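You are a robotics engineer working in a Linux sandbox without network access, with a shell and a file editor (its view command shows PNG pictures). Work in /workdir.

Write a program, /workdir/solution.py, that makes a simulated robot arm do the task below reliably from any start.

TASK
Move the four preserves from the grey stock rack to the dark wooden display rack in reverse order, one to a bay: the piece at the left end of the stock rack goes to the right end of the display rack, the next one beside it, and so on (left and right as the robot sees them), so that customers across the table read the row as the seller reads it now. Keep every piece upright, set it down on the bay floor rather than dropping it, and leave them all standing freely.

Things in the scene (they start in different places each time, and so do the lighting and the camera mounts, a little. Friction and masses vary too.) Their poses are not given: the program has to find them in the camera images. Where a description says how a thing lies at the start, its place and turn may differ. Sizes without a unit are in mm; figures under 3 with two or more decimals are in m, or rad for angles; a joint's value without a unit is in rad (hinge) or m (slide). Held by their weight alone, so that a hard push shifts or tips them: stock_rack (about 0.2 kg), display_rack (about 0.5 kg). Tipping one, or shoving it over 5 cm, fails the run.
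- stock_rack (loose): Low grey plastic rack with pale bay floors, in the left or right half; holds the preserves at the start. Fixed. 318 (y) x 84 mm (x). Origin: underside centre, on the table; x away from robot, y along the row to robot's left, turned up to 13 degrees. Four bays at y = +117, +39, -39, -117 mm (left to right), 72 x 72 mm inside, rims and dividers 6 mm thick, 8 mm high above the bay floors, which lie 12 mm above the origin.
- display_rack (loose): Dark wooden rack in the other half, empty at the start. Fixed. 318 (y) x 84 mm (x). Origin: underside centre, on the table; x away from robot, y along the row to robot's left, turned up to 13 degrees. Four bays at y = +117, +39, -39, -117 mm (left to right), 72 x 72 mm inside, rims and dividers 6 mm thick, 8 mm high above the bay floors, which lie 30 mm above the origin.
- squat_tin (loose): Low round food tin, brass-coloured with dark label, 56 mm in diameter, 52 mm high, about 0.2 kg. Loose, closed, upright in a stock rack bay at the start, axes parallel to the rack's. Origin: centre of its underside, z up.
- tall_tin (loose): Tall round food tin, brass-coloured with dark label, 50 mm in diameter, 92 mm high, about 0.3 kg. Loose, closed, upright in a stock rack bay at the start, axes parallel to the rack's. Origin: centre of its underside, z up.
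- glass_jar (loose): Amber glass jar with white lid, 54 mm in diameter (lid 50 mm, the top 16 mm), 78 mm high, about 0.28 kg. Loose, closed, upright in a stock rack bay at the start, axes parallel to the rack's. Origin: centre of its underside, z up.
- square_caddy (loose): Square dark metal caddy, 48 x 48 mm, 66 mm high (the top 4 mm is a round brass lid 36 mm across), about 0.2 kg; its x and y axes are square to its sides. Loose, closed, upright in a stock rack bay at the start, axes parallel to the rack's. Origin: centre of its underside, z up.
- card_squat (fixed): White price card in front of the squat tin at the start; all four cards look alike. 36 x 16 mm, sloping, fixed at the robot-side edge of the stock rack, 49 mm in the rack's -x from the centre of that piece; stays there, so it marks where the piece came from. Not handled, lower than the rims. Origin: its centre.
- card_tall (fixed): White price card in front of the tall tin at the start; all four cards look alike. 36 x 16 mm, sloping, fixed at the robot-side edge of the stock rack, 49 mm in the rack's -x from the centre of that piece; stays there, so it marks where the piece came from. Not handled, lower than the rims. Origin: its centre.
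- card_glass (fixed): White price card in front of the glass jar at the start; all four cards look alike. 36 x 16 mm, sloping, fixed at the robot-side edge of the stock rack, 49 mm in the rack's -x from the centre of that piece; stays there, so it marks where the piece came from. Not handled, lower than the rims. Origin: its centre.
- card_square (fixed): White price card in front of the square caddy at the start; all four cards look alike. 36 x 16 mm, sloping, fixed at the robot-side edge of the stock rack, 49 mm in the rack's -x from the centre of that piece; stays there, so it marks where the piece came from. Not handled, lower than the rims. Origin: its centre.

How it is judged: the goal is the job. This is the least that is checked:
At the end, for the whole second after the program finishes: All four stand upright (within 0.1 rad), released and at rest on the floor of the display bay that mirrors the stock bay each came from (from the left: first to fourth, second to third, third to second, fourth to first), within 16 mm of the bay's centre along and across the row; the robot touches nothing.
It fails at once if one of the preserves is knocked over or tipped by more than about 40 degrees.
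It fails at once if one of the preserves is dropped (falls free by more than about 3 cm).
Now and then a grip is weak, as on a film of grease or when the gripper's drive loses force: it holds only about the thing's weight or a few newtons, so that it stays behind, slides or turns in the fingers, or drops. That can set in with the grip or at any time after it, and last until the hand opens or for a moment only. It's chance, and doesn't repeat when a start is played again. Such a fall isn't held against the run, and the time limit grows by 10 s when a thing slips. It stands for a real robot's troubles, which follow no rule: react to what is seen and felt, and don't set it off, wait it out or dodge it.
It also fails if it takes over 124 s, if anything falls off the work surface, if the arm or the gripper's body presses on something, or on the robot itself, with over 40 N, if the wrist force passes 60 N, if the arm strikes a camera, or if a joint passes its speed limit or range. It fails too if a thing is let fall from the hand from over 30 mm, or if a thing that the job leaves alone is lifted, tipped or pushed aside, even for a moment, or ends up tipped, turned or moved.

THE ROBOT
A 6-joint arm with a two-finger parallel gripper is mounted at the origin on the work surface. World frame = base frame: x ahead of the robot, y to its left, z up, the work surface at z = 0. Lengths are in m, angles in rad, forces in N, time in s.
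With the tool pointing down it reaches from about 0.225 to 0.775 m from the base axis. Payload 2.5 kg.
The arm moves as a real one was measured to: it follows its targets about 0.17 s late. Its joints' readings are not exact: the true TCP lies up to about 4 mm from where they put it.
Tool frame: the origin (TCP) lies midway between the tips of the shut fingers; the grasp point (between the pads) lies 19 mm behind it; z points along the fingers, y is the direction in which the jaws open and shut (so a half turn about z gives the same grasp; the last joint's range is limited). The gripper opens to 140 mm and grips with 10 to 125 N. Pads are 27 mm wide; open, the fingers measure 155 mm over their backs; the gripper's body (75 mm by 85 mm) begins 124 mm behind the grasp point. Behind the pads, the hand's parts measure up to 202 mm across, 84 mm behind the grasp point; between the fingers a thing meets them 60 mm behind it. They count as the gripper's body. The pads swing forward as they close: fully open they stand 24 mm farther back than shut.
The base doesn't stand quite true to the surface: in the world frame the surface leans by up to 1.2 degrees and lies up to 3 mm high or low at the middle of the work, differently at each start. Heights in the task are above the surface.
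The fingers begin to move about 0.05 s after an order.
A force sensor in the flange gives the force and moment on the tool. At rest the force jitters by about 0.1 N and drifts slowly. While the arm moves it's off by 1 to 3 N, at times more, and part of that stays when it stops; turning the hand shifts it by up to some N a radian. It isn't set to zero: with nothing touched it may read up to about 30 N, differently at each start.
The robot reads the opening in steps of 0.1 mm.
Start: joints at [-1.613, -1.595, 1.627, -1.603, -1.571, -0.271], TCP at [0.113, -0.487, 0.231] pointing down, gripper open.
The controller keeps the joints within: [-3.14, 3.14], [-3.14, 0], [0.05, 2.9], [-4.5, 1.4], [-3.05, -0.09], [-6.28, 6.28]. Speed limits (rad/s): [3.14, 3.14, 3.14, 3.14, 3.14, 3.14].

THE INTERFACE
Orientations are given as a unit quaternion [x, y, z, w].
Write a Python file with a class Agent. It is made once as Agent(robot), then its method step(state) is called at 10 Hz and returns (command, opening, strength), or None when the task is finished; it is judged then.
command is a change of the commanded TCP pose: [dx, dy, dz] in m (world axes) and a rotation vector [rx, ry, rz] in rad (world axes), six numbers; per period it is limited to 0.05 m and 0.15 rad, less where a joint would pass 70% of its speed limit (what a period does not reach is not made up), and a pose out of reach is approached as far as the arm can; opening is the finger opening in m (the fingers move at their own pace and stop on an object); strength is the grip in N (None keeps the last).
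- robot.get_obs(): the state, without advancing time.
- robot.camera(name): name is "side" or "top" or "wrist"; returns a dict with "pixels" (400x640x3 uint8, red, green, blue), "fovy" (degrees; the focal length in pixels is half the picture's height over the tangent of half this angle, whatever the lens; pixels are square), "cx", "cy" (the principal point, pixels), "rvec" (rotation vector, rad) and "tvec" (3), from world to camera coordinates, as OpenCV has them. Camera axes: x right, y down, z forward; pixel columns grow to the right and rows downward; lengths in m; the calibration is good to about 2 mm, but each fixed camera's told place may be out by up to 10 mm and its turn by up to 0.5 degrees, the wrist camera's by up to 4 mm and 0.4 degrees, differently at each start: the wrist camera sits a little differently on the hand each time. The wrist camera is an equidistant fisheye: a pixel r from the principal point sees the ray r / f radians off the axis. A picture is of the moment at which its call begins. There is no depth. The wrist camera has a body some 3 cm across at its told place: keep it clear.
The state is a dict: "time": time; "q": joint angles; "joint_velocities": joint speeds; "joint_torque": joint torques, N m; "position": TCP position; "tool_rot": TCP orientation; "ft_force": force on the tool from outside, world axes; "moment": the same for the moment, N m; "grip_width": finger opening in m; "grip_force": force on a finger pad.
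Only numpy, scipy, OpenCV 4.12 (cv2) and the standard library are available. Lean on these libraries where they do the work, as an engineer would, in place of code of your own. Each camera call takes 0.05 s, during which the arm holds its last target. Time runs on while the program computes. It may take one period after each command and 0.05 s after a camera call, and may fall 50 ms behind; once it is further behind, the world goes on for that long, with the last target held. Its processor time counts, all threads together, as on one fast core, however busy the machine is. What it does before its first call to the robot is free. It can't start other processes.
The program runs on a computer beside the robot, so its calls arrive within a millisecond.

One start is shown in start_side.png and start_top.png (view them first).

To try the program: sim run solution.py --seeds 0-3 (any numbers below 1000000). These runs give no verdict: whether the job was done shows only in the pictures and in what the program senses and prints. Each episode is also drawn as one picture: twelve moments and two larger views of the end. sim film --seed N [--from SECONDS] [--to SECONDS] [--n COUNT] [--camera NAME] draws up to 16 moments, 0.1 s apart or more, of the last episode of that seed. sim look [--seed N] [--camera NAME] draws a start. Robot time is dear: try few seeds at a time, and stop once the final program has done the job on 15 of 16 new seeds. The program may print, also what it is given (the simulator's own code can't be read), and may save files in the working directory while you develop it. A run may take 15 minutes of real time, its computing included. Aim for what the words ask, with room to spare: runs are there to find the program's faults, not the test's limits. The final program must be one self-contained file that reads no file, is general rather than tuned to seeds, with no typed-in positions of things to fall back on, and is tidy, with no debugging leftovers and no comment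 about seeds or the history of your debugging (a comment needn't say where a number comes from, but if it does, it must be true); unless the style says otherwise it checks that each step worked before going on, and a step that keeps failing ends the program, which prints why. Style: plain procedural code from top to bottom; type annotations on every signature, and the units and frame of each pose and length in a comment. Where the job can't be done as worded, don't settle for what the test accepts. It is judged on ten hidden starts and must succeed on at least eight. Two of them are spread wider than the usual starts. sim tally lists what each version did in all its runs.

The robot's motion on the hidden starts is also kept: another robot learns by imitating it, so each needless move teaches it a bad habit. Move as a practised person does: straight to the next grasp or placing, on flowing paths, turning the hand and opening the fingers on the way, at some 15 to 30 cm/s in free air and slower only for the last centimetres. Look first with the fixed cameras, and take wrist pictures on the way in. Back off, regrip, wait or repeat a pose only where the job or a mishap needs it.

```bash
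cd /workdir; ls -la; sim --help; nproc; python3 -V
```

View /workdir/start_side.png

View /workdir/start_top.png

```text
total 664
drwxr-xr-x  3 agent agent   4096 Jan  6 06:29 .
drwxr-xr-x 23 root  root    4096 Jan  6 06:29 ..
drwxr-xr-x  2 agent agent   4096 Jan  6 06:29 pics
-rw-r--r--  1 agent agent 350805 Jan  1  1970 start_side.png
-rw-r--r--  1 agent agent 313199 Jan  1  1970 start_top.png
usage: sim [-h] {run,look,film,tally} ...

positional arguments:
  {run,look,film,tally}

options:
  -h, --help            show this help message and exit
4
Python 3.13.15
```

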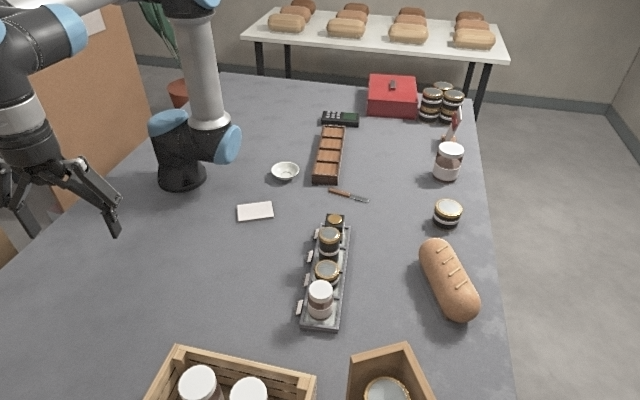

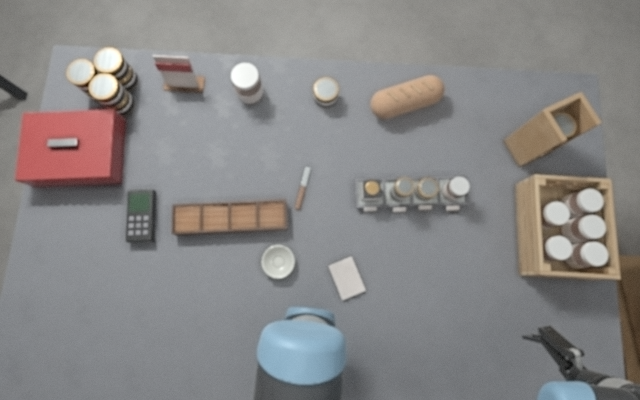

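```bash
cd /workdir; for c in run look film tally; do sim $c --help; done; ls pics; sim tally; python3 -c "import matplotlib" ; pip list 2>/dev/null
```

```bash
cd /workdir; time sim look --seed 1; sim look --seed 1 --camera wrist; ls pics
```

```text
usage: sim run [-h] [--seeds SEEDS] [--film] program

positional arguments:
  program

options:
  -h, --help     show this help message and exit
  --seeds SEEDS
  --film
usage: sim look [-h] [--seed SEED] [--camera CAMERA]

options:
  -h, --help       show this help message and exit
  --seed SEED
  --camera CAMERA
usage: sim film [-h] [--seed SEED] [--from START] [--to STOP] [--n N]
                [--camera CAMERA]

options:
  -h, --help       show this help message and exit
  --seed SEED
  --from START
  --to STOP
  --n N
  --camera CAMERA
usage: sim tally [-h] [program]

positional arguments:
  program

options:
  -h, --help  show this help message and exit
no runs yet
Traceback (most recent call last):
  File "<string>", line 1, in <module>
    import matplotlib
ModuleNotFoundError: No module named 'matplotlib'
```

```text
picture: /workdir/pics/look_1.png
picture: /workdir/pics/look_2.png
look_1.png
look_2.png

real	0m1.637s
user	0m0.029s
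sys	0m0.000s
```

View /workdir/pics/look_1.png

View /workdir/pics/look_2.png

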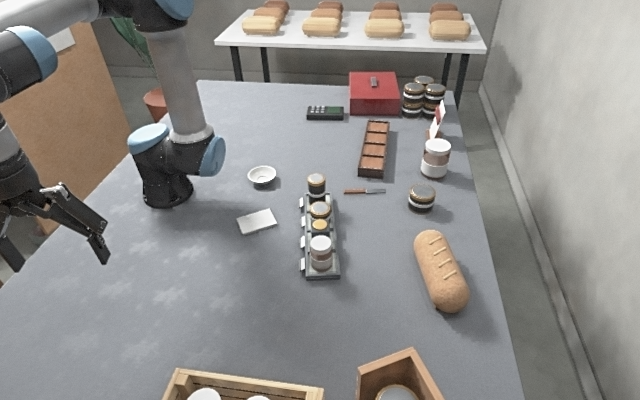

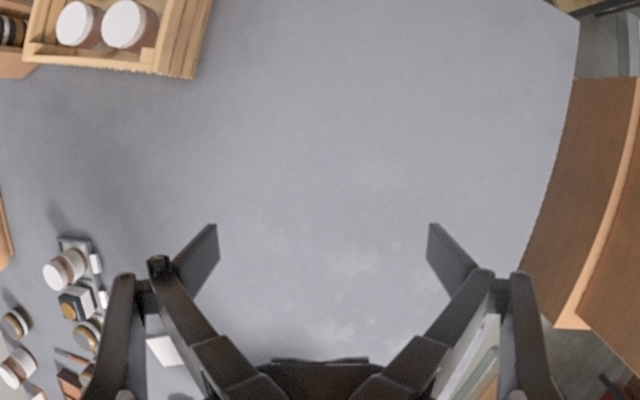

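```bash
cd /workdir; mkdir -p data dev; cat > dev/probe0.py <<'E'
import pickle, os, time
import numpy as np
class Agent:
    def __init__(self, robot):
        self.r=robot
    def step(self,s):
        d={n:self.r.camera(n) for n in ("top","side","wrist")}
        d['state']=s
        f='/workdir/data/start_%d.pkl'%time.time_ns()
        pickle.dump(d,open(f,'wb'))
        print(f)
        for n in ("top","side","wrist"):
            print(n,{k:np.round(v,4).tolist() for k,v in d[n].items() if k!='pixels'})
        print(s)
        return None
E
time sim run dev/probe0.py --seeds 0-1
```

```text
seed 0: ran (1.45 s)
  peaks (forces smoothed over 0.04 s; joint_speed as a share of its limit): {'wrist_N': 0.03, 'joint_speed': 0.0}
  printed:
    /workdir/data/start_1799217032096007657.pkl
    top {'fovy': 51.6959, 'cx': 312.0306, 'cy': 197.989, 'rvec': [2.0723, -2.1338, 0.2157], 'tvec': [-0.0037, 0.4983, 1.0819]}
    side {'fovy': 53.8582, 'cx': 324.2096, 'cy': 194.2718, 'rvec': [2.2277, 0.1902, -0.0842], 'tvec': [-0.4877, -0.0266, 1.2397]}
    wrist {'fovy': 62.4705, 'cx': 325.254, 'cy': 192.8291, 'rvec': [-0.3526, 3.0686, 0.3826], 'tvec': [-0.0003, 0.4539, 0.584]}
    {'time': 0.0, 'q': array([-1.613304, -1.5945  ,  1.6272  , -1.6035  , -1.5708  , -0.271308]), 'joint_velocities': array([ 0.00025622, -0.00041778, -0.000584  , -0.00043749, -0.00061466,
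            0.00018835]), 'joint_torque': array([-1.19415275e-01, -2.21868677e+01, -2.37291574e+01, -2.70182691e+00,
           -1.39281680e-02,  1.60329473e-02]), 'position': array([ 0.11340712, -0.4869777 ,  0.23119886]), 'tool_rot': array([ 7.83201532e-01, -6.21767932e-01, -4.05874055e-07,  2.56544034e-06]), 'ft_force': array([ 3.23529288,  5.62669748, -9.38698347]), 'moment': array([ 0.19663095, -0.02253732,  0.05555258]), 'grip_force': 0.0, 'grip_width': 0.14003000000000002}
seed 1: ran (1.45 s)
  peaks (forces smoothed over 0.04 s; joint_speed as a share of its limit): {'wrist_N': 0.02, 'joint_speed': 0.0}
  printed:
    /workdir/data/start_1799217031714737835.pkl
    top {'fovy': 51.6959, 'cx': 312.0306, 'cy': 197.989, 'rvec': [2.0663, -2.1519, 0.2122], 'tvec': [0.0221, 0.4896, 1.1052]}
    side {'fovy': 53.8582, 'cx': 324.2096, 'cy': 194.2718, 'rvec': [2.2573, 0.1403, -0.1221], 'tvec': [-0.4908, -0.0027, 1.2411]}
    wrist {'fovy': 62.4705, 'cx': 325.254, 'cy': 192.8291, 'rvec': [-0.3526, 3.0686, 0.3826], 'tvec': [-0.0003, 0.4539, 0.584]}
    {'time': 0.0, 'q': array([-1.613304, -1.5945  ,  1.6272  , -1.6035  , -1.5708  , -0.271296]), 'joint_velocities': array([-0.00025603,  0.00021389, -0.0008369 ,  0.00056526,  0.0009441 ,
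            0.00039409]), 'joint_torque': array([  0.45791086, -22.7942381 , -23.67296395,  -2.67053848,
             0.06026044,   0.03734749]), 'position': array([ 0.11340712, -0.4869777 ,  0.23119886]), 'tool_rot': array([ 7.83197801e-01, -6.21772631e-01, -4.05858663e-07,  2.56544277e-06]), 'ft_force': array([ 0.67448199, -5.78585158, -2.43194005]), 'moment': array([0.02304166, 0.00213175, 0.0218503 ]), 'grip_force': 0.0, 'grip_width': 0.14003000000000002}
2 run

real	0m2.693s
user	0m0.023s
sys	0m0.005s
```

```bash
cd /workdir; rm data/*; for s in $(seq 0 23); do sim run dev/probe0.py --seeds $s >/dev/null; mv data/start_*.pkl data/s$s.pkl; done; cat > dev/mont.py <<'E'
import pickle,cv2,numpy as np
for cam in ('top','side'):
  for b in range(2):
    ims=[pickle.load(open(f'data/s{s}.pkl','rb'))[cam]['pixels'][:,:,::-1] for s in range(b*12,b*12+12)]
    cv2.imwrite(f'pics/m_{cam}{b}.png',np.vstack([np.hstack(ims[i*3:i*3+3]) for i in range(4)]))
E
python3 dev/mont.py
```

View /workdir/pics/m_top0.png

View /workdir/pics/m_top1.png

View /workdir/pics/m_side0.png

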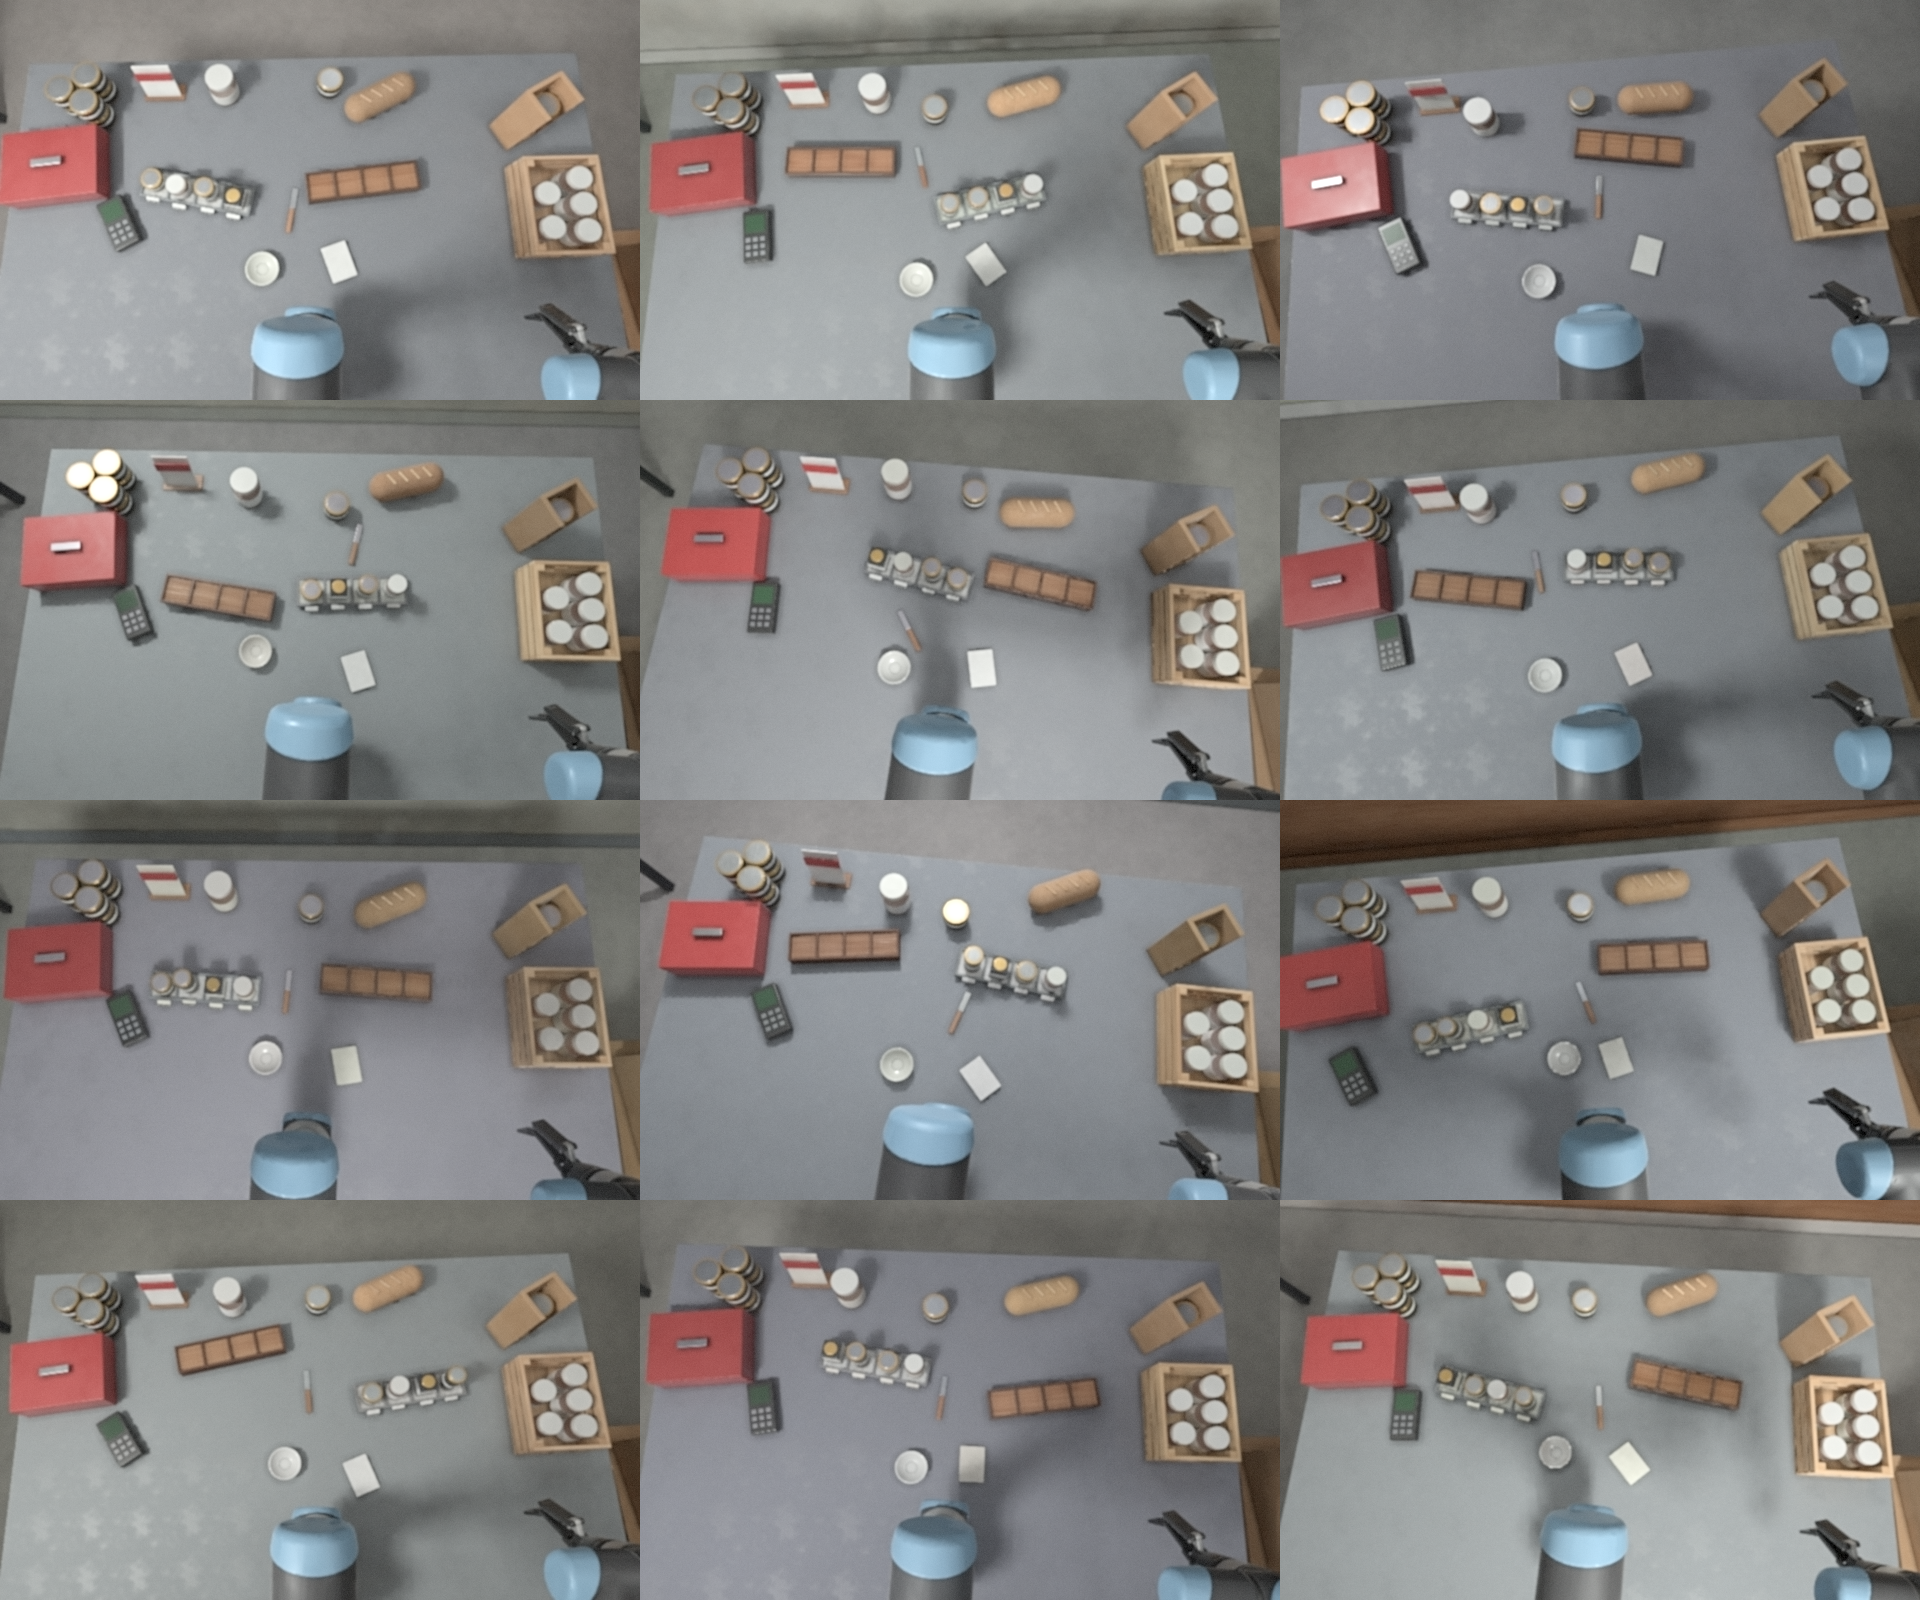

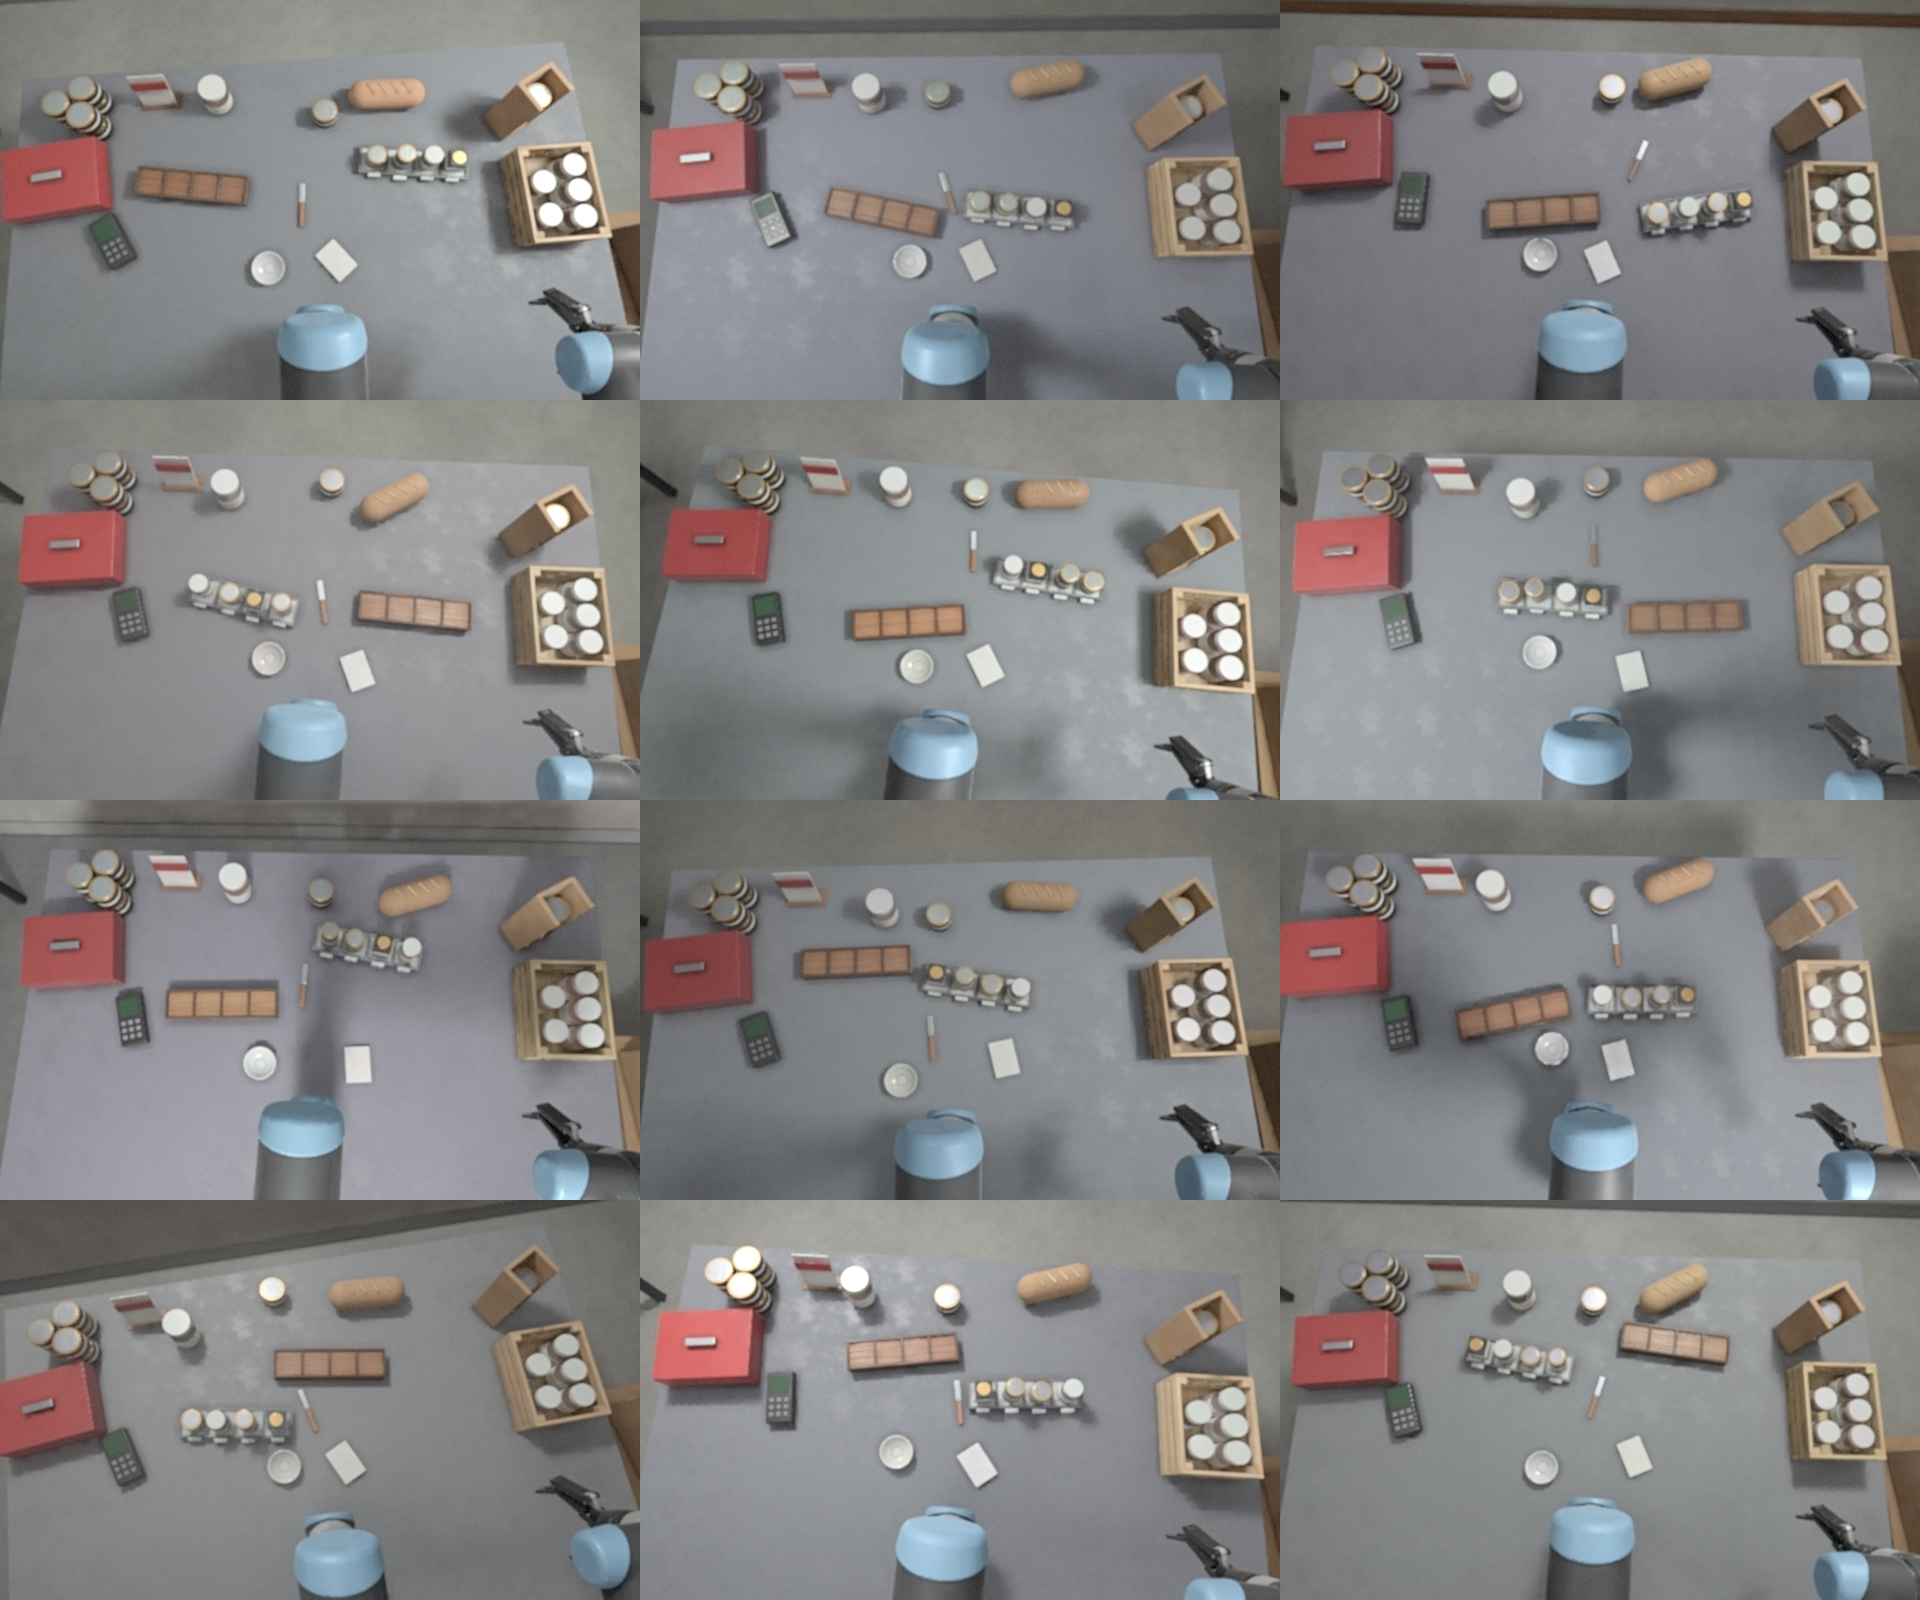

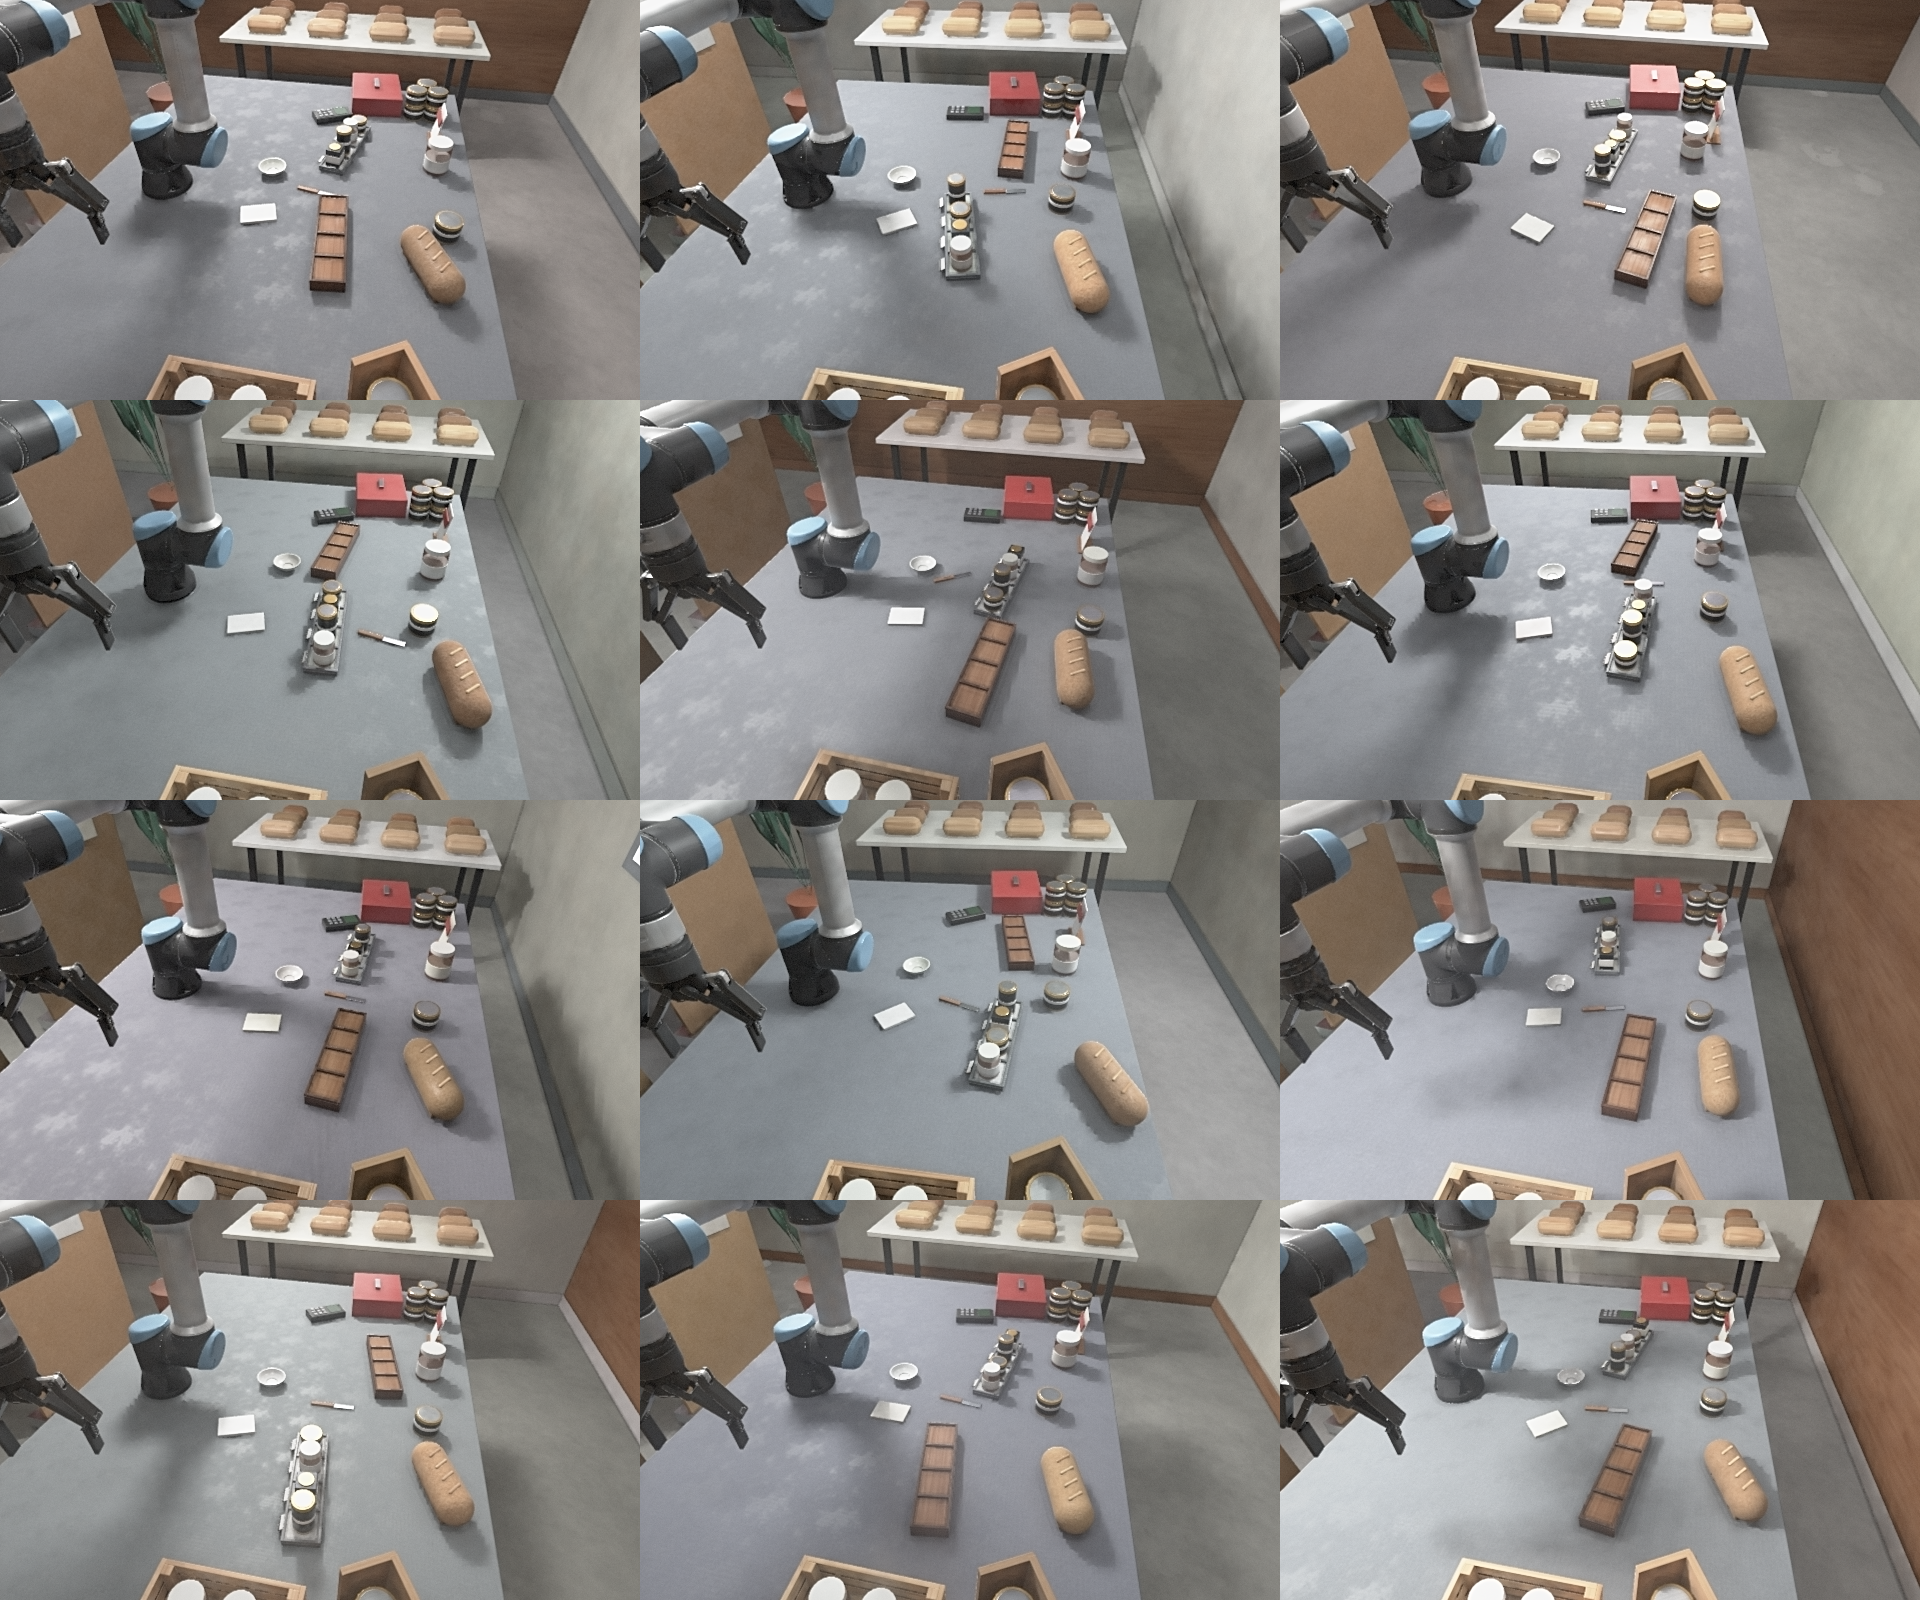

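```bash
cd /workdir; cat > dev/ortho.py <<'E'
import pickle,cv2,numpy as np
from scipy.spatial.transform import Rotation as R
def ortho(c,z,res=0.001,x0=0.25,x1=0.8,y0=-0.55,y1=0.55):
    X,Y=np.meshgrid(np.arange(x1,x0,-res),np.arange(y1,y0,-res),indexing='ij')
    P=np.stack([X,Y,X*0+z],-1)@R.from_rotvec(c['rvec']).as_matrix().T+c['tvec']
    f=200/np.tan(np.radians(c['fovy'])/2)
    return cv2.remap(c['pixels'],(f*P[...,0]/P[...,2]+c['cx']).astype('f4'),(f*P[...,1]/P[...,2]+c['cy']).astype('f4'),cv2.INTER_CUBIC)
if __name__=='__main__':
  ims=[ortho(pickle.load(open(f'data/s{s}.pkl','rb'))['top'],0.02)[:,:,::-1] for s in (0,4,6,14,18,22)]
  cv2.imwrite('pics/o.png',np.vstack([np.hstack(ims[i*2:i*2+2]) for i in range(3)]))
  d=pickle.load(open('data/s0.pkl','rb'))
  for n in ('top','side','wrist'):
    Rc=R.from_rotvec(d[n]['rvec']).as_matrix(); C=-Rc.T@d[n]['tvec']; print(n,C,Rc[2])
  Rt=R.from_quat(d['state']['tool_rot']).as_matrix()
  print(Rt, Rt.T@(C-d['state']['position']), Rt.T@Rc.T)
E
python3 dev/ortho.py
```

View /workdir/pics/o.png

```text
top [ 0.25573089 -0.0266635   1.16309026] [ 0.21333819  0.00737872 -0.97695055]
side [ 0.64182886 -0.89859284  0.74576224] [-0.12749065  0.77734545 -0.61601963]
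wrist [ 0.13253176 -0.56817315  0.45460533] [-0.05664032  0.23905477 -0.96935272]
[[ 2.26809278e-01 -9.73939193e-01 -3.82597943e-06]
 [-9.73939193e-01 -2.26809278e-01 -3.51379466e-06]
 [ 2.55445470e-06  4.52323254e-06 -1.00000000e+00]] [ 8.34176528e-02 -2.09341114e-04 -2.23406253e-01] [[ 1.16521253e-04 -9.69352544e-01 -2.45673831e-01]
 [ 9.99999551e-01 -1.18029784e-04  9.40001101e-04]
 [-9.40189288e-04 -2.45673831e-01  9.69352095e-01]]
```

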